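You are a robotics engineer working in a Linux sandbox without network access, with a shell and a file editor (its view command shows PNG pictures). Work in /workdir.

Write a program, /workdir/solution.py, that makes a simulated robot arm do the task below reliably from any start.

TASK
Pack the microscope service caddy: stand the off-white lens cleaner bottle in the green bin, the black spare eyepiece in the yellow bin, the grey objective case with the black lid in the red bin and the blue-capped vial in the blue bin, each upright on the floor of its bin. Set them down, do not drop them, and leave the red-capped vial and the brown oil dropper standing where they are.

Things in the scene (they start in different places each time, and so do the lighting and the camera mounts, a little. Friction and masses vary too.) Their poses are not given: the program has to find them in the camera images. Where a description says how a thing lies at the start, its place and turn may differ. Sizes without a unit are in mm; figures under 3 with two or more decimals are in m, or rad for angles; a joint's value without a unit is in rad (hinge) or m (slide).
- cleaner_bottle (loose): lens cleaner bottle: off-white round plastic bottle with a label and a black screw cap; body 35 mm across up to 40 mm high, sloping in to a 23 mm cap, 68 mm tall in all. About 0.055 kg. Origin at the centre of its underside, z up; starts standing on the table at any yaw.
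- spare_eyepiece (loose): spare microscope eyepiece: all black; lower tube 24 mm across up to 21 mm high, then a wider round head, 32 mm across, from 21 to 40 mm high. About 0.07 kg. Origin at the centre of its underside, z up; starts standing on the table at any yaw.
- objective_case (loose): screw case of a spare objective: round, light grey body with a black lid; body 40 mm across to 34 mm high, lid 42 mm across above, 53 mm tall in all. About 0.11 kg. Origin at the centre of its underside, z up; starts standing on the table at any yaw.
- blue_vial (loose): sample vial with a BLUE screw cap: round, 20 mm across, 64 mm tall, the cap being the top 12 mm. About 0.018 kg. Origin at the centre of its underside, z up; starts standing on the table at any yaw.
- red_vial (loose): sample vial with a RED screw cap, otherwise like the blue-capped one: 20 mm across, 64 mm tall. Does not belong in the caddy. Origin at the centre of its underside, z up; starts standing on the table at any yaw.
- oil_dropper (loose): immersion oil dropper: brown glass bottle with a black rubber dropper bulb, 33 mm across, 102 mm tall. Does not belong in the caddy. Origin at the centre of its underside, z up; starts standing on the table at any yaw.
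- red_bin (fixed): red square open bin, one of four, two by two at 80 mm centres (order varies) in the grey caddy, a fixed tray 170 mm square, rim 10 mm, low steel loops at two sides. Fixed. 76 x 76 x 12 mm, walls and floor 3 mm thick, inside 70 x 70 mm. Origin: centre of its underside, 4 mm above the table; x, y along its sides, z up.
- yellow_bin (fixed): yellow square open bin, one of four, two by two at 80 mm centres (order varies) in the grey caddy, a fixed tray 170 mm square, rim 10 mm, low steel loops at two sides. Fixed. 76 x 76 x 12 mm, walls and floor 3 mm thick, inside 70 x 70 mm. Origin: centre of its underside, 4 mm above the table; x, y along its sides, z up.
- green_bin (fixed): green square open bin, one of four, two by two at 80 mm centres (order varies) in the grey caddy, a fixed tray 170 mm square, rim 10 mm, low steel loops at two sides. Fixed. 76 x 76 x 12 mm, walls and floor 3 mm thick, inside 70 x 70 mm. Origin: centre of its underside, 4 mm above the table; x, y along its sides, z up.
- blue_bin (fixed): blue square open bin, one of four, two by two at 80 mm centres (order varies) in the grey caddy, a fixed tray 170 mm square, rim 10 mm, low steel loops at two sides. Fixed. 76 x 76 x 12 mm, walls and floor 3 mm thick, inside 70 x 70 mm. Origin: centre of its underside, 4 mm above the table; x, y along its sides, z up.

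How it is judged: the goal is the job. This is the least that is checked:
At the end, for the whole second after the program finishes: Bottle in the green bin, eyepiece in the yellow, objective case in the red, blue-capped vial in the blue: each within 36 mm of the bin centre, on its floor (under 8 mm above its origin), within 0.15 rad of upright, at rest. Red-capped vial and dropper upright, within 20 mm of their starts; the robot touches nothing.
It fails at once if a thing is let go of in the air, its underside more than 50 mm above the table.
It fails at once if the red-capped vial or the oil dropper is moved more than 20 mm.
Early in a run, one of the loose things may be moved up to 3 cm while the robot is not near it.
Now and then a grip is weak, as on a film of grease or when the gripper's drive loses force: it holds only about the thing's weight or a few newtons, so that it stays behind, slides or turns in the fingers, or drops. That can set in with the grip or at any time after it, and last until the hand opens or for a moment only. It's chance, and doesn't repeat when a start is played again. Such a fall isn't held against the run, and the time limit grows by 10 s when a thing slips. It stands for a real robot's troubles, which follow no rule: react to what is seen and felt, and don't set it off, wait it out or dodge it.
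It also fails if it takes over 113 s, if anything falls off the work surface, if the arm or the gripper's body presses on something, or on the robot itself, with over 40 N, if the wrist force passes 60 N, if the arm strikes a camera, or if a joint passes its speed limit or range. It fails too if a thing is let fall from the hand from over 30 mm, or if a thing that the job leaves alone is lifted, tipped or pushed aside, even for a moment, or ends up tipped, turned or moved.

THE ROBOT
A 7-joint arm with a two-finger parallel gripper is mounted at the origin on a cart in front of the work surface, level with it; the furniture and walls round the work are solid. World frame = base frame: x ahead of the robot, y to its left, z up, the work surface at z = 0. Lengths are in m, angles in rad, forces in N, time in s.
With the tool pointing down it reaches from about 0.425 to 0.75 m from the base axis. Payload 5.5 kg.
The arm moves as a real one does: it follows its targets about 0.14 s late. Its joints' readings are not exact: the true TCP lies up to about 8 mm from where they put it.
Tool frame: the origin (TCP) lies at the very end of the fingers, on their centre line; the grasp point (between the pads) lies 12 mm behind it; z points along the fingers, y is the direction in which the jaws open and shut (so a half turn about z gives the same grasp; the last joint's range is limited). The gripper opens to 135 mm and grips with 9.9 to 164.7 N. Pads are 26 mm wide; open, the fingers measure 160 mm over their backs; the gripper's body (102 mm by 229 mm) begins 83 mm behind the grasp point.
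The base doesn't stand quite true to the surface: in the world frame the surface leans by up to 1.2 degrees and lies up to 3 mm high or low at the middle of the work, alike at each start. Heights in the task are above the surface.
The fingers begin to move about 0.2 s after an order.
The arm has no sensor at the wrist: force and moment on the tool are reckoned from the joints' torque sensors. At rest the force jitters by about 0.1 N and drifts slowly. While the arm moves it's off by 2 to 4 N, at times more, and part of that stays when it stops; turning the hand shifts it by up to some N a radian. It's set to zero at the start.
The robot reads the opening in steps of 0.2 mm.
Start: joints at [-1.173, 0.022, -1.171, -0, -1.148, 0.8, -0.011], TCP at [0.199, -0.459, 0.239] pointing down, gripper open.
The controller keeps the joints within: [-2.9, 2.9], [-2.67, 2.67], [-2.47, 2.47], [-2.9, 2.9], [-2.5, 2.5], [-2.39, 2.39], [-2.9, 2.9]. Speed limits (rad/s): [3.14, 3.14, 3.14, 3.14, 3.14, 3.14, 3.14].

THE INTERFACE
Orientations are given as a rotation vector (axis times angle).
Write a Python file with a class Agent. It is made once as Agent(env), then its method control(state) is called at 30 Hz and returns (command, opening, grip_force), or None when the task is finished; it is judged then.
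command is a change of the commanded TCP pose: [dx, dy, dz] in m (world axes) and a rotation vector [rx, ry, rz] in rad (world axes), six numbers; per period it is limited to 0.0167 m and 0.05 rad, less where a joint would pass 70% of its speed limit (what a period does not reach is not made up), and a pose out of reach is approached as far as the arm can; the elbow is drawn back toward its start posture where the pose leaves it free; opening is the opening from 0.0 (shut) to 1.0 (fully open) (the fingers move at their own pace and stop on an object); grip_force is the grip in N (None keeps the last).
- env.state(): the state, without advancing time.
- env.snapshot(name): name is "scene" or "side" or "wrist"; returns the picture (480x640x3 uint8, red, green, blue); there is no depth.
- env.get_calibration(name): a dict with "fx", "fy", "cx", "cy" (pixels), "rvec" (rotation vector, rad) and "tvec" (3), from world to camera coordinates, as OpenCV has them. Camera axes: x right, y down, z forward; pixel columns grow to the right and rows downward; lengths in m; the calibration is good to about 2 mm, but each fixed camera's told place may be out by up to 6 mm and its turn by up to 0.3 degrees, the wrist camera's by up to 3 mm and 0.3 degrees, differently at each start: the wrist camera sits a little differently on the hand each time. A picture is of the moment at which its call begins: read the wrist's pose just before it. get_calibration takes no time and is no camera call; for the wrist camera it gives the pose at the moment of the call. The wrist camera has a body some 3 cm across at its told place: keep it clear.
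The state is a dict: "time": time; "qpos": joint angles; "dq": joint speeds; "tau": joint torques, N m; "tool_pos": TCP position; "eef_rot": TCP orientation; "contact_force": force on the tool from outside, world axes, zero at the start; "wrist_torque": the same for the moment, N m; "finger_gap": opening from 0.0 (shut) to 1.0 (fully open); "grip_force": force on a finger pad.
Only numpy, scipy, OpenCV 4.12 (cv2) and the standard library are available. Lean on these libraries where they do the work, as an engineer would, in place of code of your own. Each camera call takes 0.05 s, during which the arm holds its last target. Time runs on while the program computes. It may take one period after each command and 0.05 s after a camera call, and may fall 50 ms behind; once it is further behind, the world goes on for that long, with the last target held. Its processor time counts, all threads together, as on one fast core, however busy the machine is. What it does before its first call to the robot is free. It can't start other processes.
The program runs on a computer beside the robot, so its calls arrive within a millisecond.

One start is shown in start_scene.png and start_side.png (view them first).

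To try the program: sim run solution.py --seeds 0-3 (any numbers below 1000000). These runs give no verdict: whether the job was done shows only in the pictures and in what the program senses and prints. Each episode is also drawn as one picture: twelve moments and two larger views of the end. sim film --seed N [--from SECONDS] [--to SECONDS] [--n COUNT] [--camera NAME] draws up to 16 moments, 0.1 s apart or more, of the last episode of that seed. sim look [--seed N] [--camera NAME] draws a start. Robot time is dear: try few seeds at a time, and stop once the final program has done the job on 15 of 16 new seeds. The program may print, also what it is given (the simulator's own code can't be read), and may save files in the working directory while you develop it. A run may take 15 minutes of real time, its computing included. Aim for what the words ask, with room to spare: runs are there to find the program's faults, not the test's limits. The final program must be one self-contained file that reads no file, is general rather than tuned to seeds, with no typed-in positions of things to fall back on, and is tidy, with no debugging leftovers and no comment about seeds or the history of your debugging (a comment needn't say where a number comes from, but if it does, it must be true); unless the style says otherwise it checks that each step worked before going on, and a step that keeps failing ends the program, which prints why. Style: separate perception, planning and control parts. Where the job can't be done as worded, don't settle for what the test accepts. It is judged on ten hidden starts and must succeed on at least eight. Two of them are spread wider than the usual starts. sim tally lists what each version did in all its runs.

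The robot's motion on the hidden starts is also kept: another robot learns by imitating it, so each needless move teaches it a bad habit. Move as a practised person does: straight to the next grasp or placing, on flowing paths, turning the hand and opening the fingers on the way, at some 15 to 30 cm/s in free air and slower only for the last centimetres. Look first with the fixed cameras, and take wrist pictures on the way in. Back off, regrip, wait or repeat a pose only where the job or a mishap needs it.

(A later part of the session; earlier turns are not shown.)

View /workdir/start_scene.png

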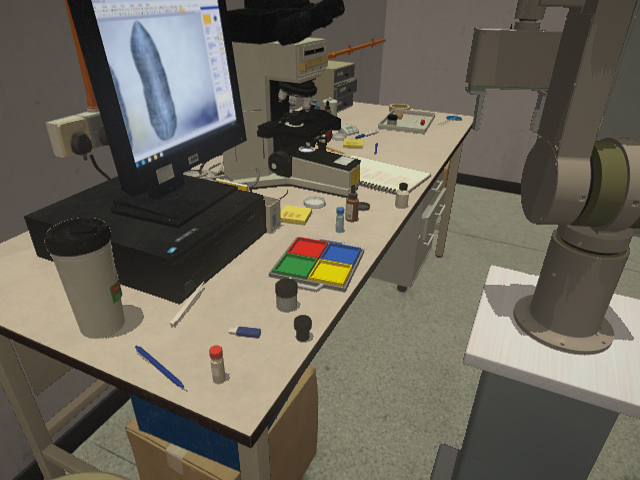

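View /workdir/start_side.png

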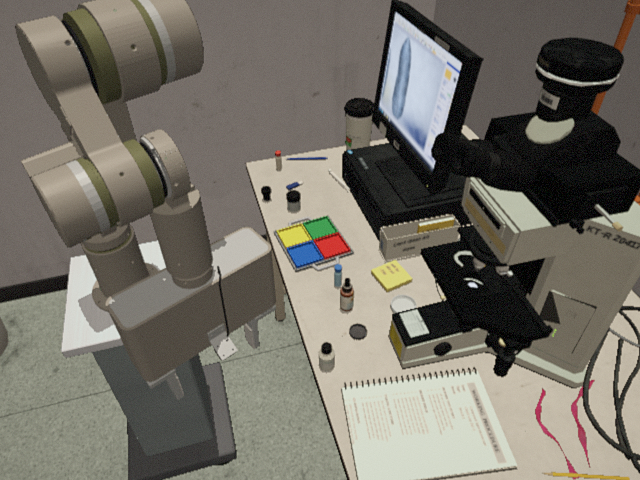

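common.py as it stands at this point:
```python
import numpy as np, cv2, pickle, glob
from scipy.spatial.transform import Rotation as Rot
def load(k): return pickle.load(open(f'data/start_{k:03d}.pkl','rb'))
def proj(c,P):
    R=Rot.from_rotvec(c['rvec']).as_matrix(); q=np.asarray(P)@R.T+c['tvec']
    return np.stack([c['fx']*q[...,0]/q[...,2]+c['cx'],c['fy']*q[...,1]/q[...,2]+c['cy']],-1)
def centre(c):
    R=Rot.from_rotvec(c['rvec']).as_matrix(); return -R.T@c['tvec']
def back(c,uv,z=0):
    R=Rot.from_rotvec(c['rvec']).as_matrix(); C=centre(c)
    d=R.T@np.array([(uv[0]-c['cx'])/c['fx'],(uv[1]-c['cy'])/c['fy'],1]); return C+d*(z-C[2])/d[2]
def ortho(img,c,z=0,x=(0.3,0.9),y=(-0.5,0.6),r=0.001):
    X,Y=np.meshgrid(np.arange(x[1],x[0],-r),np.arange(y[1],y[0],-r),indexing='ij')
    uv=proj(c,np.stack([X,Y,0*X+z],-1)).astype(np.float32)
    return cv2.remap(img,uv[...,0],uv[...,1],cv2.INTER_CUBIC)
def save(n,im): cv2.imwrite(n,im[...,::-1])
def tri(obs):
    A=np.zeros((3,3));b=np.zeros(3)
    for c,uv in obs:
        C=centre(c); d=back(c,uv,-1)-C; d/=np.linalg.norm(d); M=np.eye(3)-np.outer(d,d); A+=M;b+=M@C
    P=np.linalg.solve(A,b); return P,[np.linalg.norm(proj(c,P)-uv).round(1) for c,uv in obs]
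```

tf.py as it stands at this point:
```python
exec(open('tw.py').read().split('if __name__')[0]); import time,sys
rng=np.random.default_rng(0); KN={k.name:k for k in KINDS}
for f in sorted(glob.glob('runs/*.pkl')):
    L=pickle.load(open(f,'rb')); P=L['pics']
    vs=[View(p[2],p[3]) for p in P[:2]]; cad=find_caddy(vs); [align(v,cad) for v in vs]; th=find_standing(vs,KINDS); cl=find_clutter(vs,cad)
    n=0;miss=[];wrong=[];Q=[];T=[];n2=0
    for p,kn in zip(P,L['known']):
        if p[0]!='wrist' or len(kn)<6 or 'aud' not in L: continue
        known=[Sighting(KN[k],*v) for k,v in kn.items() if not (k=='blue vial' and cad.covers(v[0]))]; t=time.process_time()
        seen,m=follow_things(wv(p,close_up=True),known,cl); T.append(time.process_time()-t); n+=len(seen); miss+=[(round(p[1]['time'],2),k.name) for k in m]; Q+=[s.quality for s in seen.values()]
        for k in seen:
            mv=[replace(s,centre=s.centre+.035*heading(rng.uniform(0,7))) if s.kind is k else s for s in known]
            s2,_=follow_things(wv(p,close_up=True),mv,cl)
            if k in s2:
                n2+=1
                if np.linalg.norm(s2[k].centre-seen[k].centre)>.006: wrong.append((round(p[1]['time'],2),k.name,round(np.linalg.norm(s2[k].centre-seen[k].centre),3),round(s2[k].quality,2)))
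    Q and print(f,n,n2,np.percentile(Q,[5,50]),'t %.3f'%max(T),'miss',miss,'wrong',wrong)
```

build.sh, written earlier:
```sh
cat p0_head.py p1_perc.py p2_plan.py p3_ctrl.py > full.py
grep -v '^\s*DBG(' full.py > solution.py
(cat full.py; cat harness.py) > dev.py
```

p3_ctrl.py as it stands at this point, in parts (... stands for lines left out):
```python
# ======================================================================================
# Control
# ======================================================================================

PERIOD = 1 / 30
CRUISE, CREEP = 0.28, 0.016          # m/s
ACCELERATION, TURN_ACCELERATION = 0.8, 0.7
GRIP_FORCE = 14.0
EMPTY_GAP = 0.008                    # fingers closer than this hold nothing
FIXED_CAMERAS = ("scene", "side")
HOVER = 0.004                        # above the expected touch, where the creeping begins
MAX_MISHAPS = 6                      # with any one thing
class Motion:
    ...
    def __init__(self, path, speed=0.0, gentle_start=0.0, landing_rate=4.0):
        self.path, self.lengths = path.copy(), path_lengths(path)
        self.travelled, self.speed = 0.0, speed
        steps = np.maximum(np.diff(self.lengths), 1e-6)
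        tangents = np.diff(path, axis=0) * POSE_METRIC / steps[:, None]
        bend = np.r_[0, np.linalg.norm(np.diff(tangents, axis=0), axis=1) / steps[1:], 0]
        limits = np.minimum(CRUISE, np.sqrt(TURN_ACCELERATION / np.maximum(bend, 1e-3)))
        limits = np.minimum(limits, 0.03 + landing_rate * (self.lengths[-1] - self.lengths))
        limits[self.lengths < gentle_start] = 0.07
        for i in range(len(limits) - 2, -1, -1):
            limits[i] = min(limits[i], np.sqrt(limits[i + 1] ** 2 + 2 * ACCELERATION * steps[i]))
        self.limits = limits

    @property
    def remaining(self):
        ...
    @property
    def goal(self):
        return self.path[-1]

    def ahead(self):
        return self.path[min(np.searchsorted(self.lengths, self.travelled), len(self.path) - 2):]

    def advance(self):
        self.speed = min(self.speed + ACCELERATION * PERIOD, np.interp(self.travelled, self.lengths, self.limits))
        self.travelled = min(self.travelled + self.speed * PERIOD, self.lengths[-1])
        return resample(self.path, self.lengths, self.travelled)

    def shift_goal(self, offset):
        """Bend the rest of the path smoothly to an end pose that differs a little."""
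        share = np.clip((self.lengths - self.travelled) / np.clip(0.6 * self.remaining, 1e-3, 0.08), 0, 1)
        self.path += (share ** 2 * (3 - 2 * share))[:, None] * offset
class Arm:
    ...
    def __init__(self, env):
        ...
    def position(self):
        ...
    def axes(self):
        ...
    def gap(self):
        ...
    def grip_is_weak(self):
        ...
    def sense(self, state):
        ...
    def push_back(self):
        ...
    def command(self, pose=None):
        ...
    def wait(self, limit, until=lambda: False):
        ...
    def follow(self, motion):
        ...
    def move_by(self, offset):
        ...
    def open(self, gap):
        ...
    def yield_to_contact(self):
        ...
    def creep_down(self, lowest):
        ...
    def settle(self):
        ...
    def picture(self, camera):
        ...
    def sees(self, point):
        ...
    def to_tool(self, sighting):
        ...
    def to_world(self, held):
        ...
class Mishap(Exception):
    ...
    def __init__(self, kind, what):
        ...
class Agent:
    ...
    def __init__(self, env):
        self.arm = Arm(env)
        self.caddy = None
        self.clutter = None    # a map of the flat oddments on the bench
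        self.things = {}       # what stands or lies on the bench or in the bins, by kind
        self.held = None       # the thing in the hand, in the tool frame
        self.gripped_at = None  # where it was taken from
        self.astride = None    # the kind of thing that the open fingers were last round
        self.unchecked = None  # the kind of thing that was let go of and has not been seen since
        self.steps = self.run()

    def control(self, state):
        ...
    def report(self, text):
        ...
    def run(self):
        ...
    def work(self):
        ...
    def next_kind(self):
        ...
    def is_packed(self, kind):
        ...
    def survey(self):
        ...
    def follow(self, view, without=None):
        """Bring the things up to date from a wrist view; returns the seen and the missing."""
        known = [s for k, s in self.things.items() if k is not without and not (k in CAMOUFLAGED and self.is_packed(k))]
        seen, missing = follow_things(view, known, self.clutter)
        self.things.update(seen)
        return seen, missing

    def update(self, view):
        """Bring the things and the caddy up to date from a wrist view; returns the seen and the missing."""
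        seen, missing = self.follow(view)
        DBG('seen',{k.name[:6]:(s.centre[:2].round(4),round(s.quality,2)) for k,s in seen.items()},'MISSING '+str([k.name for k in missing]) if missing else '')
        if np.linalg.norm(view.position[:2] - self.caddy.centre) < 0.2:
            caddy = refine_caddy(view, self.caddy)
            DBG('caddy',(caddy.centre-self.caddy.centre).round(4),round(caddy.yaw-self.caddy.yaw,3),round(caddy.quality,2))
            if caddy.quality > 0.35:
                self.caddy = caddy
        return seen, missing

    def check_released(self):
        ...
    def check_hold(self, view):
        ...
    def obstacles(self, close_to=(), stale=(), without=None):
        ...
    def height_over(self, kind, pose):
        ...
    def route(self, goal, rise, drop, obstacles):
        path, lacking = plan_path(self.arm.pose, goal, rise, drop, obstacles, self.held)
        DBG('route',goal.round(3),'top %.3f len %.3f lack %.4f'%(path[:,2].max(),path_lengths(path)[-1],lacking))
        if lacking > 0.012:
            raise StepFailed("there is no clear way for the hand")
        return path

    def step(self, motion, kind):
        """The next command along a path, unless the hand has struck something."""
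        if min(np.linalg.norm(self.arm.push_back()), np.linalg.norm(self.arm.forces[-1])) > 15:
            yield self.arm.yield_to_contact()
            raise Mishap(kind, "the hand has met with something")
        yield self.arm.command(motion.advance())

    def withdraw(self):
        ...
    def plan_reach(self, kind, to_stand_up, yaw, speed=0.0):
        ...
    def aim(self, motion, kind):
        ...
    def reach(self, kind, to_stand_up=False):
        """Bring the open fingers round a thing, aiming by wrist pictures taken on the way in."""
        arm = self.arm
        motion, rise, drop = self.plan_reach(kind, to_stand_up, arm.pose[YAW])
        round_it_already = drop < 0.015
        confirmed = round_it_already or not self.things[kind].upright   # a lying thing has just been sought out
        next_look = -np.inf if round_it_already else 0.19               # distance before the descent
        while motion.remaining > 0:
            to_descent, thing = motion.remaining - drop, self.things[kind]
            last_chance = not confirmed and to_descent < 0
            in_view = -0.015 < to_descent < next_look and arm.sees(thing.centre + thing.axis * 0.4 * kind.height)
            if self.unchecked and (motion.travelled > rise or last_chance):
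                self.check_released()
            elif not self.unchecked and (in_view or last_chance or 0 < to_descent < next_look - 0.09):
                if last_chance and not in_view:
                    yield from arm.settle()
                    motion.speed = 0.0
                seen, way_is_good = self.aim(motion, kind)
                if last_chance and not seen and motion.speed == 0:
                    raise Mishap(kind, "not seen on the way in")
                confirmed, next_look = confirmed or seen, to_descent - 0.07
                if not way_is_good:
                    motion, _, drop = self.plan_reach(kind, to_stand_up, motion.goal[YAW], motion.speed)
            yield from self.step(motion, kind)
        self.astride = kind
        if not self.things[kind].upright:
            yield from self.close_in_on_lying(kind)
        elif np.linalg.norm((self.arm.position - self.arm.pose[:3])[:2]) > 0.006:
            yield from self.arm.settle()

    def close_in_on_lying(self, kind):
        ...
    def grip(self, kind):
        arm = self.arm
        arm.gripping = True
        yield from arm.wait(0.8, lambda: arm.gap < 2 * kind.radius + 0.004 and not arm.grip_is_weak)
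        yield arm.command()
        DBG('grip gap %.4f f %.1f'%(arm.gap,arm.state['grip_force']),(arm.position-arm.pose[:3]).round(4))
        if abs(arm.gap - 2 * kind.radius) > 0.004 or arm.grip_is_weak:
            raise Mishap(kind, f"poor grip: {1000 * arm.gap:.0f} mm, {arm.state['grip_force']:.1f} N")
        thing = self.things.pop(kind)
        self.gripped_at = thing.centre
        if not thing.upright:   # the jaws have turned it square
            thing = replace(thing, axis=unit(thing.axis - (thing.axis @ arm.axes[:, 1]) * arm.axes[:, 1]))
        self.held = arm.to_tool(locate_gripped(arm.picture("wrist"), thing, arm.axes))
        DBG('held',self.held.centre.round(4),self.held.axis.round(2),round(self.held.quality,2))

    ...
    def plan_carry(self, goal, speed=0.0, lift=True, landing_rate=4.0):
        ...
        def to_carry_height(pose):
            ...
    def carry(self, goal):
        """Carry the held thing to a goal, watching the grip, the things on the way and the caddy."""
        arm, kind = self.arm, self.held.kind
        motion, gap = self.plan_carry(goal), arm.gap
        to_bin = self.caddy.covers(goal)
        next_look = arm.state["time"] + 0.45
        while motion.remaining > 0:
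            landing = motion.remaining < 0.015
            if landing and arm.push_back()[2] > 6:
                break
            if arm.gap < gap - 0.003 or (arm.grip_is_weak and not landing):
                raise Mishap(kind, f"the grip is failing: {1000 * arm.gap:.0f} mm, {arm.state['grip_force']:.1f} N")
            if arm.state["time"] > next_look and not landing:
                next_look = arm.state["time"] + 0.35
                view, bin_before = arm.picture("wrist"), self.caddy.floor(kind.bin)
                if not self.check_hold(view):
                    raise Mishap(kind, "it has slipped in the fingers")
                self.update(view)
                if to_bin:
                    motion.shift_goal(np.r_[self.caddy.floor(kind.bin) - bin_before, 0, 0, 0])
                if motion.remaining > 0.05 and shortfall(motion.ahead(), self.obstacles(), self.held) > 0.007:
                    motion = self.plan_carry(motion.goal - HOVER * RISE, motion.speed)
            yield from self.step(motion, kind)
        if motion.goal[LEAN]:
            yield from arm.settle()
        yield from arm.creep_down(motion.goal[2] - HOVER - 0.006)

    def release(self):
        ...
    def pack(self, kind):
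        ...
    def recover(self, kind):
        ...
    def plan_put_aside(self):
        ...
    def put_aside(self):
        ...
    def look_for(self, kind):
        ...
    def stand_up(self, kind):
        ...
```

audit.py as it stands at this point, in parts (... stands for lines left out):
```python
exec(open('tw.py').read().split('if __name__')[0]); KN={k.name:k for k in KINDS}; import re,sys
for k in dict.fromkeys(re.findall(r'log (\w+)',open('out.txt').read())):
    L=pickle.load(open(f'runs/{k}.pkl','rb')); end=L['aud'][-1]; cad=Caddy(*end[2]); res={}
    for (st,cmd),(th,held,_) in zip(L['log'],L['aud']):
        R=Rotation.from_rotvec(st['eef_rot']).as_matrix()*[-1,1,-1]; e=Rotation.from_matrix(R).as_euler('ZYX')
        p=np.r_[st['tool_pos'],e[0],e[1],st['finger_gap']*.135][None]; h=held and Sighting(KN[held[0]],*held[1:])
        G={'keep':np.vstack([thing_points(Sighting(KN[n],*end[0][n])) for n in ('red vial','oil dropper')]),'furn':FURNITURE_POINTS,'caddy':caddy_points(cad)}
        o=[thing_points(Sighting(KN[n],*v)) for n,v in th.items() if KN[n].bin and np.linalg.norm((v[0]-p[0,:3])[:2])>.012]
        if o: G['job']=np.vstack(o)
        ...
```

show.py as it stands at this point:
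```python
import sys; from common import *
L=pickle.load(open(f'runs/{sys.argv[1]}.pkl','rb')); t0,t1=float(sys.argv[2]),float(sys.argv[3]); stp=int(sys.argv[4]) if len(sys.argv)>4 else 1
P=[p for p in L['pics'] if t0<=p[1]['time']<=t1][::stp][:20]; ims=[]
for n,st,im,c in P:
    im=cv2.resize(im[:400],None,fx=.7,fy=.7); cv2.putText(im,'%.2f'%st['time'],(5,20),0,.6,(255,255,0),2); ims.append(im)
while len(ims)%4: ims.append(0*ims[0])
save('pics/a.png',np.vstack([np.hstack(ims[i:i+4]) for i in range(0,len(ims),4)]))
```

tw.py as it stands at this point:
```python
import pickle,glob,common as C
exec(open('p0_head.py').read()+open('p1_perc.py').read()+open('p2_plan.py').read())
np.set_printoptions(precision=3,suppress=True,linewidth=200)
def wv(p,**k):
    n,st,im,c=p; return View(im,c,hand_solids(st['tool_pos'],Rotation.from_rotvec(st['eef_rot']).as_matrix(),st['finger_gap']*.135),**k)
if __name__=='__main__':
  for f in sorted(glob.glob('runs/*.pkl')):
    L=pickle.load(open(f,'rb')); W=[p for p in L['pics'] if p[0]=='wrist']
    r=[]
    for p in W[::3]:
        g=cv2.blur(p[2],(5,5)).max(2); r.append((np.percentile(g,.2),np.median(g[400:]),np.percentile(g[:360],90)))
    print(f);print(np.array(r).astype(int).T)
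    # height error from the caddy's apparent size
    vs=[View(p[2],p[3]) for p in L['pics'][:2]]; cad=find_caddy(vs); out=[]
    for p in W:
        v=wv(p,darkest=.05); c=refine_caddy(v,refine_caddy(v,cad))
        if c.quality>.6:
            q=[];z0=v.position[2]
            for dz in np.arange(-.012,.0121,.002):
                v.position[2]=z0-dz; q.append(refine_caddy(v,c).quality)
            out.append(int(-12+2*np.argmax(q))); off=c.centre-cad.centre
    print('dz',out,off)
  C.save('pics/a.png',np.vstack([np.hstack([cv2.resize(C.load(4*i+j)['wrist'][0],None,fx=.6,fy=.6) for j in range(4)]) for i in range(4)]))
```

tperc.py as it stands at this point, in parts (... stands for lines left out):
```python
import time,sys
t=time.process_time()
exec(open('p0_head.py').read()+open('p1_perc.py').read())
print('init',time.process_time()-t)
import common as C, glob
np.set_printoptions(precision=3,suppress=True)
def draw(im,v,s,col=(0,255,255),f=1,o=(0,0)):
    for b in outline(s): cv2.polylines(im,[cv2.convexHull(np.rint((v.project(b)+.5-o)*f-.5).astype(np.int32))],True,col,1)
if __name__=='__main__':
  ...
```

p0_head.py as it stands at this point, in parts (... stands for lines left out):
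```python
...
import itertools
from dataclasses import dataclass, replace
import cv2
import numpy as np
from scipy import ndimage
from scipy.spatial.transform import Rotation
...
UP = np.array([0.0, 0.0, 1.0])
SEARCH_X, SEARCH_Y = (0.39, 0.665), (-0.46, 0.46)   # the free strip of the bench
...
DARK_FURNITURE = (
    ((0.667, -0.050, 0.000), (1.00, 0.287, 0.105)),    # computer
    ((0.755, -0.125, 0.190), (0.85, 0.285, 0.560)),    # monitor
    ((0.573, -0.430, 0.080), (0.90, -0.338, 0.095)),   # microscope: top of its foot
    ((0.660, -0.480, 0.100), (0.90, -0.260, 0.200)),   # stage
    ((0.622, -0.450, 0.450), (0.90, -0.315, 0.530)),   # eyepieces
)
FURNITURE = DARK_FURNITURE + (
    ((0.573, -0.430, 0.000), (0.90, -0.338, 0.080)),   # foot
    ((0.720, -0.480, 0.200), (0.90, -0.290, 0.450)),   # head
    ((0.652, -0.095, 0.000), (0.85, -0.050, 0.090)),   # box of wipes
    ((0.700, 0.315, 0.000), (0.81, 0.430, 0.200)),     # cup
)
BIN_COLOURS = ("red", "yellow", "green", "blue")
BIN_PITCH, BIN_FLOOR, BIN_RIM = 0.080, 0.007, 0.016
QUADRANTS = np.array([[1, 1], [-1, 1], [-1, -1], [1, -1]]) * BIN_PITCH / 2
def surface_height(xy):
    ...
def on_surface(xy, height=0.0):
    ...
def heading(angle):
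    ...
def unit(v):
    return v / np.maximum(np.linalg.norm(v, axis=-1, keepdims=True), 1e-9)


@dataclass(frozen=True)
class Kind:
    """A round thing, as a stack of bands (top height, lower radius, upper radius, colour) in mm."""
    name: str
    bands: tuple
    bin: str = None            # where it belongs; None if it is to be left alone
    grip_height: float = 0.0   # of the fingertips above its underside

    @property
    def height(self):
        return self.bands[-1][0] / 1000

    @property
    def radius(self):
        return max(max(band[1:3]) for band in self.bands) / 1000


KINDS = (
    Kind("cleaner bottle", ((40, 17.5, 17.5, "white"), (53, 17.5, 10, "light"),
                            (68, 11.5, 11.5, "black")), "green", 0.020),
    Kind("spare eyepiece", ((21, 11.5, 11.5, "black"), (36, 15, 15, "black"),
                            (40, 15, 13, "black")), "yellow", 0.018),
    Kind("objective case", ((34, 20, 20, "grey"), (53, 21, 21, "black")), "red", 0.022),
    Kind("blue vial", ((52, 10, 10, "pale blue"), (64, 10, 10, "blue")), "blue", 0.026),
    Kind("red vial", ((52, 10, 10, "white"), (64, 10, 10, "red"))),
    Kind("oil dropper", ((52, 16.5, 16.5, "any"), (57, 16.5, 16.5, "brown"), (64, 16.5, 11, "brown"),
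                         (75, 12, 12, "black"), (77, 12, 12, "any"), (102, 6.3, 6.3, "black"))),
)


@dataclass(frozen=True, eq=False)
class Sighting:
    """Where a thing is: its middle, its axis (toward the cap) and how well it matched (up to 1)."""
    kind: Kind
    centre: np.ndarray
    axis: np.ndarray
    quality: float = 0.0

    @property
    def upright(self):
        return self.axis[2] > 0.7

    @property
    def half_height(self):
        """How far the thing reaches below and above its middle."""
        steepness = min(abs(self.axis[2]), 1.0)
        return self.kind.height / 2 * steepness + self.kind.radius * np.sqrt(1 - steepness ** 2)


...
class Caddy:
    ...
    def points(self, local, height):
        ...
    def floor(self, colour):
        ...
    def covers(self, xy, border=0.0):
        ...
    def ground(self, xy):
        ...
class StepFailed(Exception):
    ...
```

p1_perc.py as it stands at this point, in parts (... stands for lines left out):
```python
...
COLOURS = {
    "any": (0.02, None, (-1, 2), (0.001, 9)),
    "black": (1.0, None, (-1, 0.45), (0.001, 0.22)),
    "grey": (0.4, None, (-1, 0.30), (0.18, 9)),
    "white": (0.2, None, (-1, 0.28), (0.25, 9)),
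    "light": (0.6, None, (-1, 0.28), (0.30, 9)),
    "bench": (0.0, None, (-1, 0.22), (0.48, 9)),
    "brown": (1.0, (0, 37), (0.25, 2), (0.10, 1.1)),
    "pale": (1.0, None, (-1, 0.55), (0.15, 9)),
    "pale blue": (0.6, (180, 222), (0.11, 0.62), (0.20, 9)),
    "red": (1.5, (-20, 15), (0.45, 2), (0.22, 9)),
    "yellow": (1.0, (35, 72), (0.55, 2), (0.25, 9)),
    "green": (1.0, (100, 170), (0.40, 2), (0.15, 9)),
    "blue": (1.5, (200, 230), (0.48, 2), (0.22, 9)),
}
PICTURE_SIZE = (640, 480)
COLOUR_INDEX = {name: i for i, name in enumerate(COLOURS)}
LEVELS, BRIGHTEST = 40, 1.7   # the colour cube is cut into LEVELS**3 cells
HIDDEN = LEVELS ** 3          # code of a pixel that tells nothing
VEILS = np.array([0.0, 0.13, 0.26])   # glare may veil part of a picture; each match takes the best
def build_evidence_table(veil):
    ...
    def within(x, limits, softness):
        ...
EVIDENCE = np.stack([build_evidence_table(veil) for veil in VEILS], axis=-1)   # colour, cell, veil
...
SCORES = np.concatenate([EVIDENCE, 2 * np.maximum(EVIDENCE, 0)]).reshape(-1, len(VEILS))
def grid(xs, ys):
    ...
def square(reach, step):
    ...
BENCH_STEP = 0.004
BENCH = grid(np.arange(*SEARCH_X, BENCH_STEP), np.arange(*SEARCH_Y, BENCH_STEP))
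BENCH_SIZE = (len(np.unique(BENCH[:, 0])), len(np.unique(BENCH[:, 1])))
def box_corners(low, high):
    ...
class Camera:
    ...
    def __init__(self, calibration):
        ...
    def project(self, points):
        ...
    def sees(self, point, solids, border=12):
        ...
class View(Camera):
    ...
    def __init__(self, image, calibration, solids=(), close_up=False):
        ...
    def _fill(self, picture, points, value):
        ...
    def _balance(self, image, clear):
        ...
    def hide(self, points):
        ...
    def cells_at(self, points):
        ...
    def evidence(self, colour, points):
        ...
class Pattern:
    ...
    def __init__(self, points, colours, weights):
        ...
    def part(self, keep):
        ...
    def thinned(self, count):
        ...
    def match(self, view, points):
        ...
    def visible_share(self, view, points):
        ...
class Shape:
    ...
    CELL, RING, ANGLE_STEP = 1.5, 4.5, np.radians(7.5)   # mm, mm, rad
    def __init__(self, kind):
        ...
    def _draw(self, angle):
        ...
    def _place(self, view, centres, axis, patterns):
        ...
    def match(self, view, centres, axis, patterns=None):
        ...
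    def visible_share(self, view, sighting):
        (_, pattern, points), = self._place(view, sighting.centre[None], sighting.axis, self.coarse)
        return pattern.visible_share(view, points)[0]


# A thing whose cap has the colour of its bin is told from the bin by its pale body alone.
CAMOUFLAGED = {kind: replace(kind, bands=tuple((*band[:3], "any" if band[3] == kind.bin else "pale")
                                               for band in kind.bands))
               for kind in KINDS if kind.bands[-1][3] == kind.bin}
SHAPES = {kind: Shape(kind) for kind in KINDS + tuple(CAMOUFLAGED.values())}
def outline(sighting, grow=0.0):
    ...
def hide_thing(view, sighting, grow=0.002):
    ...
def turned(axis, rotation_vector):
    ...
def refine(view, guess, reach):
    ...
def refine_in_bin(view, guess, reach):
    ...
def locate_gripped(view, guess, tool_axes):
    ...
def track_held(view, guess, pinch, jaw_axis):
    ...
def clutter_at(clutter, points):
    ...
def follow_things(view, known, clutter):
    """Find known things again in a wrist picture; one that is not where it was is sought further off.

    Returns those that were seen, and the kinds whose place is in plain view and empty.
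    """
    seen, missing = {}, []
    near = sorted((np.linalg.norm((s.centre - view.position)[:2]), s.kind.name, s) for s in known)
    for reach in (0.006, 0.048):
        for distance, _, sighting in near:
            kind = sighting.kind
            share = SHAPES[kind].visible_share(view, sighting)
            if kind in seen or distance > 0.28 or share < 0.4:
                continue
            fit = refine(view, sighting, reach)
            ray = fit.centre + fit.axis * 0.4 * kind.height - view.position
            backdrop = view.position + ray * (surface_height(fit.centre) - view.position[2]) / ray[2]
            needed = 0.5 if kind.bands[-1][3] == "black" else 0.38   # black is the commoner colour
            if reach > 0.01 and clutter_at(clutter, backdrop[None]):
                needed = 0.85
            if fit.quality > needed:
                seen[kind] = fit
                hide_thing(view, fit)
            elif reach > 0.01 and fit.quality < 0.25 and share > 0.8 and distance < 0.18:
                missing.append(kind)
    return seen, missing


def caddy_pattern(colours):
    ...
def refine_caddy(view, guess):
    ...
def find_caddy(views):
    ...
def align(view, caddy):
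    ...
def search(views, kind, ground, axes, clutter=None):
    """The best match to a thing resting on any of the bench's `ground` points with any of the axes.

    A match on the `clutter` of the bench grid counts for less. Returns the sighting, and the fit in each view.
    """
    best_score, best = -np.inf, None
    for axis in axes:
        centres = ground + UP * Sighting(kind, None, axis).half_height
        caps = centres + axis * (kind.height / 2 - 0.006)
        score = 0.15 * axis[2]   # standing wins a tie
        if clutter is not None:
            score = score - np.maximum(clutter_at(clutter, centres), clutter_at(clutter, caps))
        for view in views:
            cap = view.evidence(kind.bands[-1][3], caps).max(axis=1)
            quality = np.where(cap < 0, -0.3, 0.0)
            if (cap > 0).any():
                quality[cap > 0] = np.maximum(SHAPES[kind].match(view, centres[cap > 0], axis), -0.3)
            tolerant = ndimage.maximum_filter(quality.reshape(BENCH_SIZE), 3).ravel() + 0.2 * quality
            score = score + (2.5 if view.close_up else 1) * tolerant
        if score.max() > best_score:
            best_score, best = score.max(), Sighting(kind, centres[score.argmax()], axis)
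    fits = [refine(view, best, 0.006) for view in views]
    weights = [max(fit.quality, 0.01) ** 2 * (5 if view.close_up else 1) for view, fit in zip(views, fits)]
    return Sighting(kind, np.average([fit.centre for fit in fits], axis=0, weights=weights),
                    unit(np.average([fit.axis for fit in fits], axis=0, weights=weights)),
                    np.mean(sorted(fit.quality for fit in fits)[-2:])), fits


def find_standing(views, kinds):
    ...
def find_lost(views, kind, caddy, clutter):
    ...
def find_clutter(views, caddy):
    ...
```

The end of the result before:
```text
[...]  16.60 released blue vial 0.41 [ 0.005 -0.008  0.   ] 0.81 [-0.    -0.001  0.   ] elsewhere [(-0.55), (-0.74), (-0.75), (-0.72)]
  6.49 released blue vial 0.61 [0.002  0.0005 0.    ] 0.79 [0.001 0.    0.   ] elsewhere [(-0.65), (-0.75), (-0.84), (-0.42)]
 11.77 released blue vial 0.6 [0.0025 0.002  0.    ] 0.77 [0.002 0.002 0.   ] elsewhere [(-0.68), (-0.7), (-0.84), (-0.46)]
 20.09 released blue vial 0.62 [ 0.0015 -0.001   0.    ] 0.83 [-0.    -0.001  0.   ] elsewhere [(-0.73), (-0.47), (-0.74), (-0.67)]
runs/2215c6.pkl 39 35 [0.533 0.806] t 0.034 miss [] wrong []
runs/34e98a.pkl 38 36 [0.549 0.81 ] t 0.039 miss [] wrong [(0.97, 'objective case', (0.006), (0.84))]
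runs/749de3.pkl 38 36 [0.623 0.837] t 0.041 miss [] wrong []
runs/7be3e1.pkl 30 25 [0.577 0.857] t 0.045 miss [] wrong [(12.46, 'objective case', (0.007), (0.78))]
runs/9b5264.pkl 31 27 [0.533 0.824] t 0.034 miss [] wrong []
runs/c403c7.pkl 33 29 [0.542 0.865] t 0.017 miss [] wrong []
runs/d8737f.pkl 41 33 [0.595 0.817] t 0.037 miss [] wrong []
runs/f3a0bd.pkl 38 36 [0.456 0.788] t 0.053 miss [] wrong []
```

```bash
cd /workdir; python3 - <<'E'
s=open('p3_ctrl.py').read()
s=s.replace('''                if last_chance and not in_view:
''','''                if last_chance:   # never go down on a thing unseen
''').replace("if last_chance and not seen and motion.speed == 0:","if last_chance and not seen:")
open('p3_ctrl.py','w').write(s)
E
sh build.sh; rm runs/*; sim run dev.py --seeds 24-26 | tee out.txt | grep -v drawn; python3 audit.py
cat > plot.py <<'E'
from common import *; import re
ks=list(dict.fromkeys(re.findall(r'log (\w+)',open('out.txt').read())))[:3]; rows=[]
for k in ks:
    L=pickle.load(open(f'runs/{k}.pkl','rb')); t=np.array([s['time'] for s,p in L['log']]); P=np.array([s['tool_pos'] for s,p in L['log']]); Q=np.array([p for s,p in L['log']]); g=np.array([s['finger_gap'] for s,p in L['log']])
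    im=np.full((420,1800,3),255,np.uint8); v=np.linalg.norm(np.diff(P,axis=0),axis=1)/np.diff(t)
    for y in (0,.1,.2,.3): cv2.line(im,(0,int(400-1200*y)),(1400,int(400-1200*y)),(200,200,200))
    pl=lambda x,y,c: cv2.polylines(im,[np.c_[x,y].astype(np.int32)],False,c,1,cv2.LINE_AA)
    pl(t[1:]*50,400-1200*v,(255,0,0)); pl(t*50,400-1200*P[:,2],(0,0,255)); pl(t*50,400-162*g,(0,160,0)); pl(t*50,100-40*Q[:,3],(150,0,150))
    pl(1600-400*P[:,1],330-400*P[:,0]+100,(0,0,0)); pl(1600-400*P[:,1],400-400*P[:,2],(0,0,255)); rows.append(im)
save('pics/a.png',np.vstack(rows))
E
python3 plot.py
```

View /workdir/pics/a.png

```text
seed 24: ran (25.77 s, 0.47 s of it while the program computed)
  peaks (forces smoothed over 0.04 s; joint_speed as a share of its limit): {'wrist_N': 21.93, 'joint_speed': 0.23}
  printed:
     24.43 s  all four things stand in their bins
    log d8737f
seed 25: ran (27.95 s, 0.45 s of it while the program computed)
  peaks (forces smoothed over 0.04 s; joint_speed as a share of its limit): {'wrist_N': 25.38, 'joint_speed': 0.18}
  printed:
      7.59 s  blue vial: not seen on the way in
     26.60 s  all four things stand in their bins
    log 749de3
seed 26: ran (25.92 s, 0.12 s of it while the program computed)
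  peaks (forces smoothed over 0.04 s; joint_speed as a share of its limit): {'wrist_N': 22.18, 'joint_speed': 0.21}
  printed:
     24.57 s  all four things stand in their bins
    log f3a0bd
3 run
d8737f keep 19mm@15.8 furn 17mm@6.8 caddy 7mm@18.7 job 11mm@19.4 | off [4, 3, 1, 4] | minq 0.37 lack 0.0003 routes 8
749de3 keep 25mm@14.5 furn 23mm@10.7 caddy 9mm@5.9 job 7mm@2.1 | off [4, 3, 3, 3] | minq 0.53 lack 0.0010 routes 11
f3a0bd keep 50mm@1.9 furn 23mm@14.5 caddy 9mm@10.6 job 9mm@6.2 | off [3, 3, 4, 0] | minq 0.54 lack 0.0007 routes 8
```

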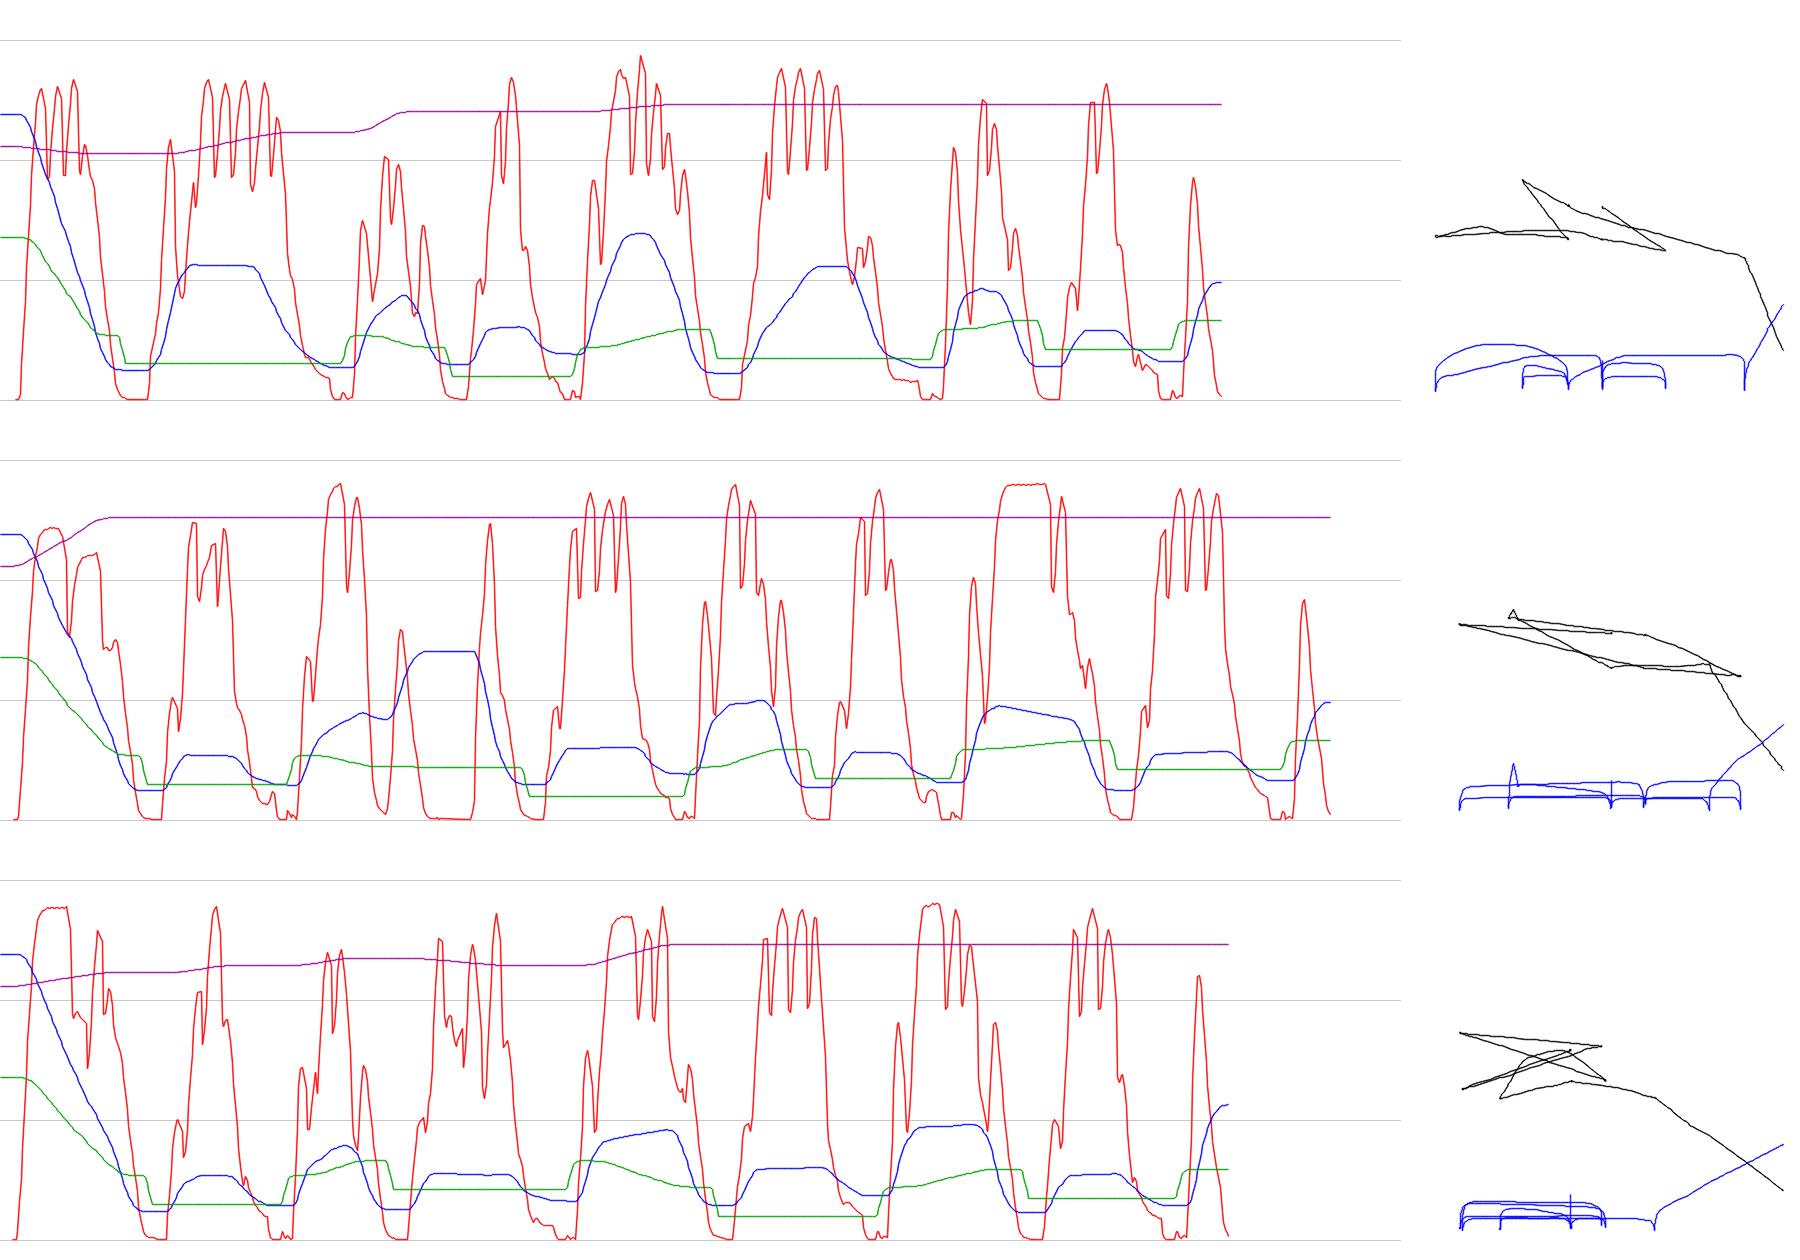

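```bash
cd /workdir; awk '$1>5.5 && $1<9.7' runs/749de3.txt | grep -v caddy | cut -c1-200; cat > tv2.py <<'E'
exec(open('tw.py').read().split('if __name__')[0]); k=KINDS[3]
L=pickle.load(open('runs/749de3.pkl','rb')); ims=[]
for p,kn in zip(L['pics'],L['known']):
    if 6.4<p[1]['time']<7.7 and p[0]=='wrist':
        v=wv(p,close_up=True); g=Sighting(k,*kn[k.name]); r=refine(v,g,.048); print(p[1]['time'],SHAPES[k].visible_share(v,g),r.centre,r.quality,SHAPES[k].visible_share(v,r))
        im=p[2].copy(); im[v.cells==HIDDEN,0]=160; ims.append(im[:400])
C.save('pics/a.png',np.hstack(ims))
E
python3 tv2.py
```

View /workdir/pics/a.png

```text
  5.79 grasp room 0.0072
  5.79 route [0.581 0.213 0.029 0.06  0.    0.044] top 0.086 len 0.346 lack 0.0000
  6.12 released spare eyepiece 0.95 [0. 0. 0.]
  6.81 seen {'spare ': (([ 0.4593, -0.0318]), (0.94))} 
  7.59 seen {'object': (([0.5627, 0.3499]), (0.75)), 'red vi': (([0.4992, 0.3686]), (0.83))} MISSING ['blue vial']
  7.59 REPORT blue vial: not seen on the way in
  7.59 route [0.6   0.216 0.14  0.06  0.    0.044] top 0.140 len 0.063 lack 0.0000
  8.91 found [0.5813 0.2278 0.0346] [0. 0. 1.] 0.74
  8.91 grasp room 0.0067
  8.91 route [0.581 0.228 0.029 0.06  0.    0.044] top 0.140 len 0.115 lack 0.0000
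  9.27 seen {'blue v': (([0.5813, 0.2283]), (0.78)), 'object': (([0.5652, 0.3504]), (0.86)), 'red vi': (([0.4992, 0.3676]), (0.83))} 
6.8083 0.057971008 [0.582 0.227 0.035] 0.033829495310783386 0.028985504
7.5917 1.0000001 [0.581 0.229 0.035] 0.17146359384059906 0.5232068
```

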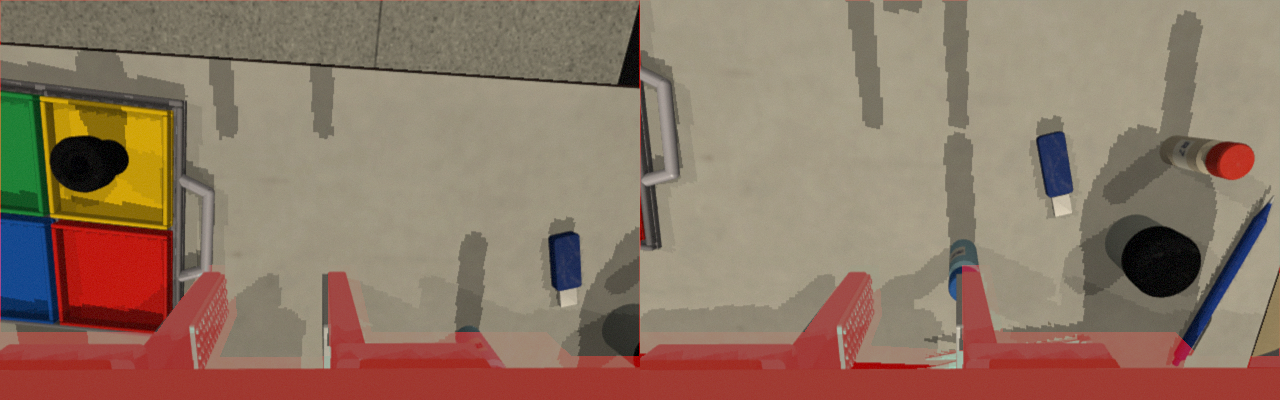

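```bash
cd /workdir; python3 - <<'E'
s=open('p0_head.py').read()
s=s.replace('''    @property
    def half_height''','''    @property
    def cap(self):
        return self.centre + self.axis * (self.kind.height / 2 - 0.006)

    @property
    def half_height''')
s=s.replace('''    @property
    def radius(self):''','''    @property
    def cap_colour(self):
        return self.bands[-1][3]

    @property
    def radius(self):''')
open('p0_head.py','w').write(s)
s=open('p1_perc.py').read()
s=s.replace("kind.bands[-1][3]","kind.cap_colour")
s=s.replace("ray = fit.centre + fit.axis * 0.4 * kind.height - view.position","ray = fit.cap - view.position")
s=s.replace("if fit.quality > needed:","if fit.quality > needed and view.evidence(kind.cap_colour, fit.cap).max() > 0:")
s=s.replace("caps = centres + axis * (kind.height / 2 - 0.006)","caps = Sighting(kind, centres, axis).cap")
open('p1_perc.py','w').write(s)

s=open('p3_ctrl.py').read()
s=s.replace("CRUISE, CREEP = 0.28,","CAMERA_PERIODS = 1.5                 # for which a camera call holds the target\nCRUISE, CREEP = 0.26,")
s=s.replace('''    def advance(self):
        self.speed = min(self.speed + ACCELERATION * PERIOD, np.interp(self.travelled, self.lengths, self.limits))
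        self.travelled = min(self.travelled + self.speed * PERIOD, self.lengths[-1])
''','''    def advance(self, periods=1.0):
        """The next pose; `periods` above 1 makes up for time in which the target is held."""
        limit = np.interp(self.travelled, self.lengths, self.limits)
        self.speed = min(self.speed + ACCELERATION * PERIOD, limit)
        turning = np.interp(self.travelled, self.lengths[1:], self.turn_rates)
        stride = min(self.speed * PERIOD * periods, 0.046 / max(turning, 1e-6))
        self.travelled = min(self.travelled + stride, self.lengths[-1])
''')
s=s.replace("        self.limits = limits\n","        self.limits = limits\n        self.turn_rates = np.linalg.norm(np.diff(path[:, YAW:GAP], axis=0), axis=1) / steps\n")
s=s.replace('''    def step(self, motion, kind):''','''    def step(self, motion, kind, periods=1.0):''').replace('''something")
        yield self.arm.command(motion.advance())
''','''something")
        yield self.arm.command(motion.advance(periods))
''')
s=s.replace("CRUISE, CREEP","LONG_STEP = 1 + CAMERA_PERIODS / 2   # taken before and after a picture, to keep the speed even\nCRUISE, CREEP",1)
# reach
i=s.index('    def aim('); j=s.index("        self.astride = kind\n        if not self.things")
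s=s[:i]+'''    def aim(self, motion, kind, trust_glimpse):
        """Steer a reach by a wrist picture. Returns whether the thing was seen and the way is still good."""
        before, view = self.things[kind], self.arm.picture("wrist")
        seen = kind in self.update(view)[0]
        if not seen and trust_glimpse:   # it may be half behind a finger
            glimpse = refine(view, before, 0.036)
            if glimpse.quality > 0.1:
                self.things[kind] = glimpse
        offset = self.things[kind].centre - before.centre
        motion.shift_goal(np.r_[offset, np.cross(before.axis, self.things[kind].axis)[2], 0, 0])
        obstacles = self.obstacles((kind, self.astride))
        return seen, (np.linalg.norm(offset) < max(0.006, 0.25 * motion.remaining)
                      and obstacles.clearance(motion.goal[None])[0] > -0.006
                      and shortfall(motion.ahead(), obstacles, None) < 0.005)

    def reach(self, kind, to_stand_up=False):
        """Bring the open fingers round a thing, aiming by wrist pictures taken on the way in."""
        arm = self.arm
        motion, rise, drop = self.plan_reach(kind, to_stand_up, arm.pose[YAW])
        round_it_already = drop < 0.015
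        confirmed = round_it_already or not self.things[kind].upright   # a lying thing has just been sought out
        next_look = -np.inf if round_it_already else 0.19               # distance before the descent
        stops = 0
        while motion.remaining > 0:
            to_descent = motion.remaining - drop
            must_stop = not confirmed and to_descent < 0                # never go down on a thing unseen
            look_due = (-0.015 < to_descent < next_look and arm.sees(self.things[kind].cap)
                        or 0 < to_descent < next_look - 0.09)
            if self.unchecked and (motion.travelled > rise - 0.004 or must_stop):
                yield from self.step(motion, kind, LONG_STEP)
                self.check_released()
            elif not self.unchecked and (look_due or must_stop):
                if must_stop:
                    stops, motion.speed = stops + 1, 0.0
                    if stops > 2:
                        raise Mishap(kind, "not seen on the way in")
                    yield from arm.settle()
                else:
                    yield from self.step(motion, kind, LONG_STEP)
                seen, way_is_good = self.aim(motion, kind, trust_glimpse=must_stop)
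                confirmed, next_look = confirmed or seen, to_descent - 0.07
                if not way_is_good:
                    motion, _, drop = self.plan_reach(kind, to_stand_up, motion.goal[YAW], motion.speed)
            else:
                yield from self.step(motion, kind)
                continue
            yield from self.step(motion, kind, LONG_STEP)
'''+s[j:]
# carry
s=s.replace('''            if arm.state["time"] > next_look and not landing:
                next_look = arm.state["time"] + 0.35
''','''            looking = arm.state["time"] > next_look and not landing
            if looking:
                next_look = arm.state["time"] + 0.35
                yield from self.step(motion, kind, LONG_STEP)
''').replace('''motion.goal - HOVER * RISE, motion.speed)
            yield from self.step(motion, kind)''','''motion.goal - HOVER * RISE, motion.speed)
            yield from self.step(motion, kind, LONG_STEP if looking else 1.0)''').replace('arm.state["time"] + 0.45','arm.state["time"] + 0.42')
s=s.replace('''            if caddy.quality > 0.35:
                self.caddy = caddy
''','''            if caddy.quality > 0.35:
                correction, self.caddy = np.r_[caddy.centre - self.caddy.centre, 0], caddy
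                for kind in self.from_afar:   # these share the fixed cameras' error
                    self.things[kind] = replace(self.things[kind], centre=self.things[kind].centre + correction)
''')
s=s.replace('''        self.things.update(seen)
        return seen, missing
''','''        self.things.update(seen)
        self.from_afar -= set(seen)
        return seen, missing
''')
s=s.replace("        self.held = None       #","        self.from_afar = set(KINDS)   # the kinds that only the fixed cameras have seen\n        self.held = None       #")
s=s.replace("        thing = self.things.pop(kind)\n","        thing = self.things.pop(kind)\n        self.from_afar.discard(kind)\n")
open('p3_ctrl.py','w').write(s)
E
sh build.sh; python3 tf.py| sed 's/np.float64//g'; sim run dev.py --seeds 25,28-32 | tee out.txt | grep -v drawn; python3 audit.py; python3 plot.py; grep -h 'grip gap' runs/*.txt | grep -o '\[.*' | tr -d '[]' | awk '{for(i=1;i<=3;i++){a=$i<0?-$i:$i; if(a>m[i])m[i]=a}} END{print m[1],m[2],m[3]}'
```

View /workdir/pics/a.png

```text
runs/749de3.pkl 27 26 [0.727 0.843] t 0.034 miss [(7.59, 'blue vial')] wrong []
runs/d8737f.pkl 34 31 [0.619 0.81 ] t 0.020 miss [] wrong []
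runs/f3a0bd.pkl 32 29 [0.594 0.713] t 0.052 miss [] wrong []
seed 25: ran (25.74 s, 0.16 s of it while the program computed)
  peaks (forces smoothed over 0.04 s; joint_speed as a share of its limit): {'wrist_N': 25.59, 'joint_speed': 0.2}
  printed:
     24.39 s  all four things stand in their bins
    log 749de3
seed 28: ran (24.62 s, 0.31 s of it while the program computed)
  peaks (forces smoothed over 0.04 s; joint_speed as a share of its limit): {'wrist_N': 24.98, 'joint_speed': 0.2}
  printed:
     23.22 s  all four things stand in their bins
    log f02081
seed 29: ran (23.95 s, 0.23 s of it while the program computed)
  peaks (forces smoothed over 0.04 s; joint_speed as a share of its limit): {'wrist_N': 25.67, 'joint_speed': 0.19}
  printed:
     22.54 s  all four things stand in their bins
    log 61526c
seed 30: ran (25.0 s, 0.13 s of it while the program computed)
  peaks (forces smoothed over 0.04 s; joint_speed as a share of its limit): {'wrist_N': 20.23, 'joint_speed': 0.28}
  printed:
     23.65 s  all four things stand in their bins
    log 8f7fae
seed 31: ran (23.0 s, 0.25 s of it while the program computed)
  peaks (forces smoothed over 0.04 s; joint_speed as a share of its limit): {'wrist_N': 21.64, 'joint_speed': 0.3}
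  printed:
     21.65 s  all four things stand in their bins
    log ca2e6c
seed 32: ran (22.82 s, 0.18 s of it while the program computed)
  peaks (forces smoothed over 0.04 s; joint_speed as a share of its limit): {'wrist_N': 23.41, 'joint_speed': 0.47}
  printed:
     21.47 s  all four things stand in their bins
    log 9ff9ef
6 run
749de3 keep 26mm@11.8 furn 22mm@9.2 caddy 9mm@5.7 job 7mm@6.1 | off [6, 3, 1, 2] | minq 0.53 lack 0.0000 routes 10
f02081 keep 25mm@13.6 furn 20mm@10.3 caddy 8mm@5.5 job 9mm@16.7 | off [6, 2, 5, 7] | minq 0.54 lack 0.0015 routes 8
61526c keep 26mm@13.3 furn 12mm@8.0 caddy 10mm@16.0 job 8mm@6.3 | off [3, 4, 4, 3] | minq 0.62 lack 0.0026 routes 8
8f7fae keep 26mm@9.2 furn 29mm@10.9 caddy 10mm@5.8 job 8mm@6.2 | off [4, 2, 2, 2] | minq 0.61 lack 0.0000 routes 8
ca2e6c keep 18mm@19.2 furn 18mm@10.1 caddy 8mm@10.3 job 8mm@6.1 | off [0, 2, 1, 4] | minq 0.48 lack 0.0002 routes 8
9ff9ef keep 23mm@12.6 furn 14mm@17.9 caddy 9mm@9.8 job 8mm@15.9 | off [12, 2, 2, 7] | minq 0.37 lack 0.0000 routes 8
0.0006 0.001 0.0011
```

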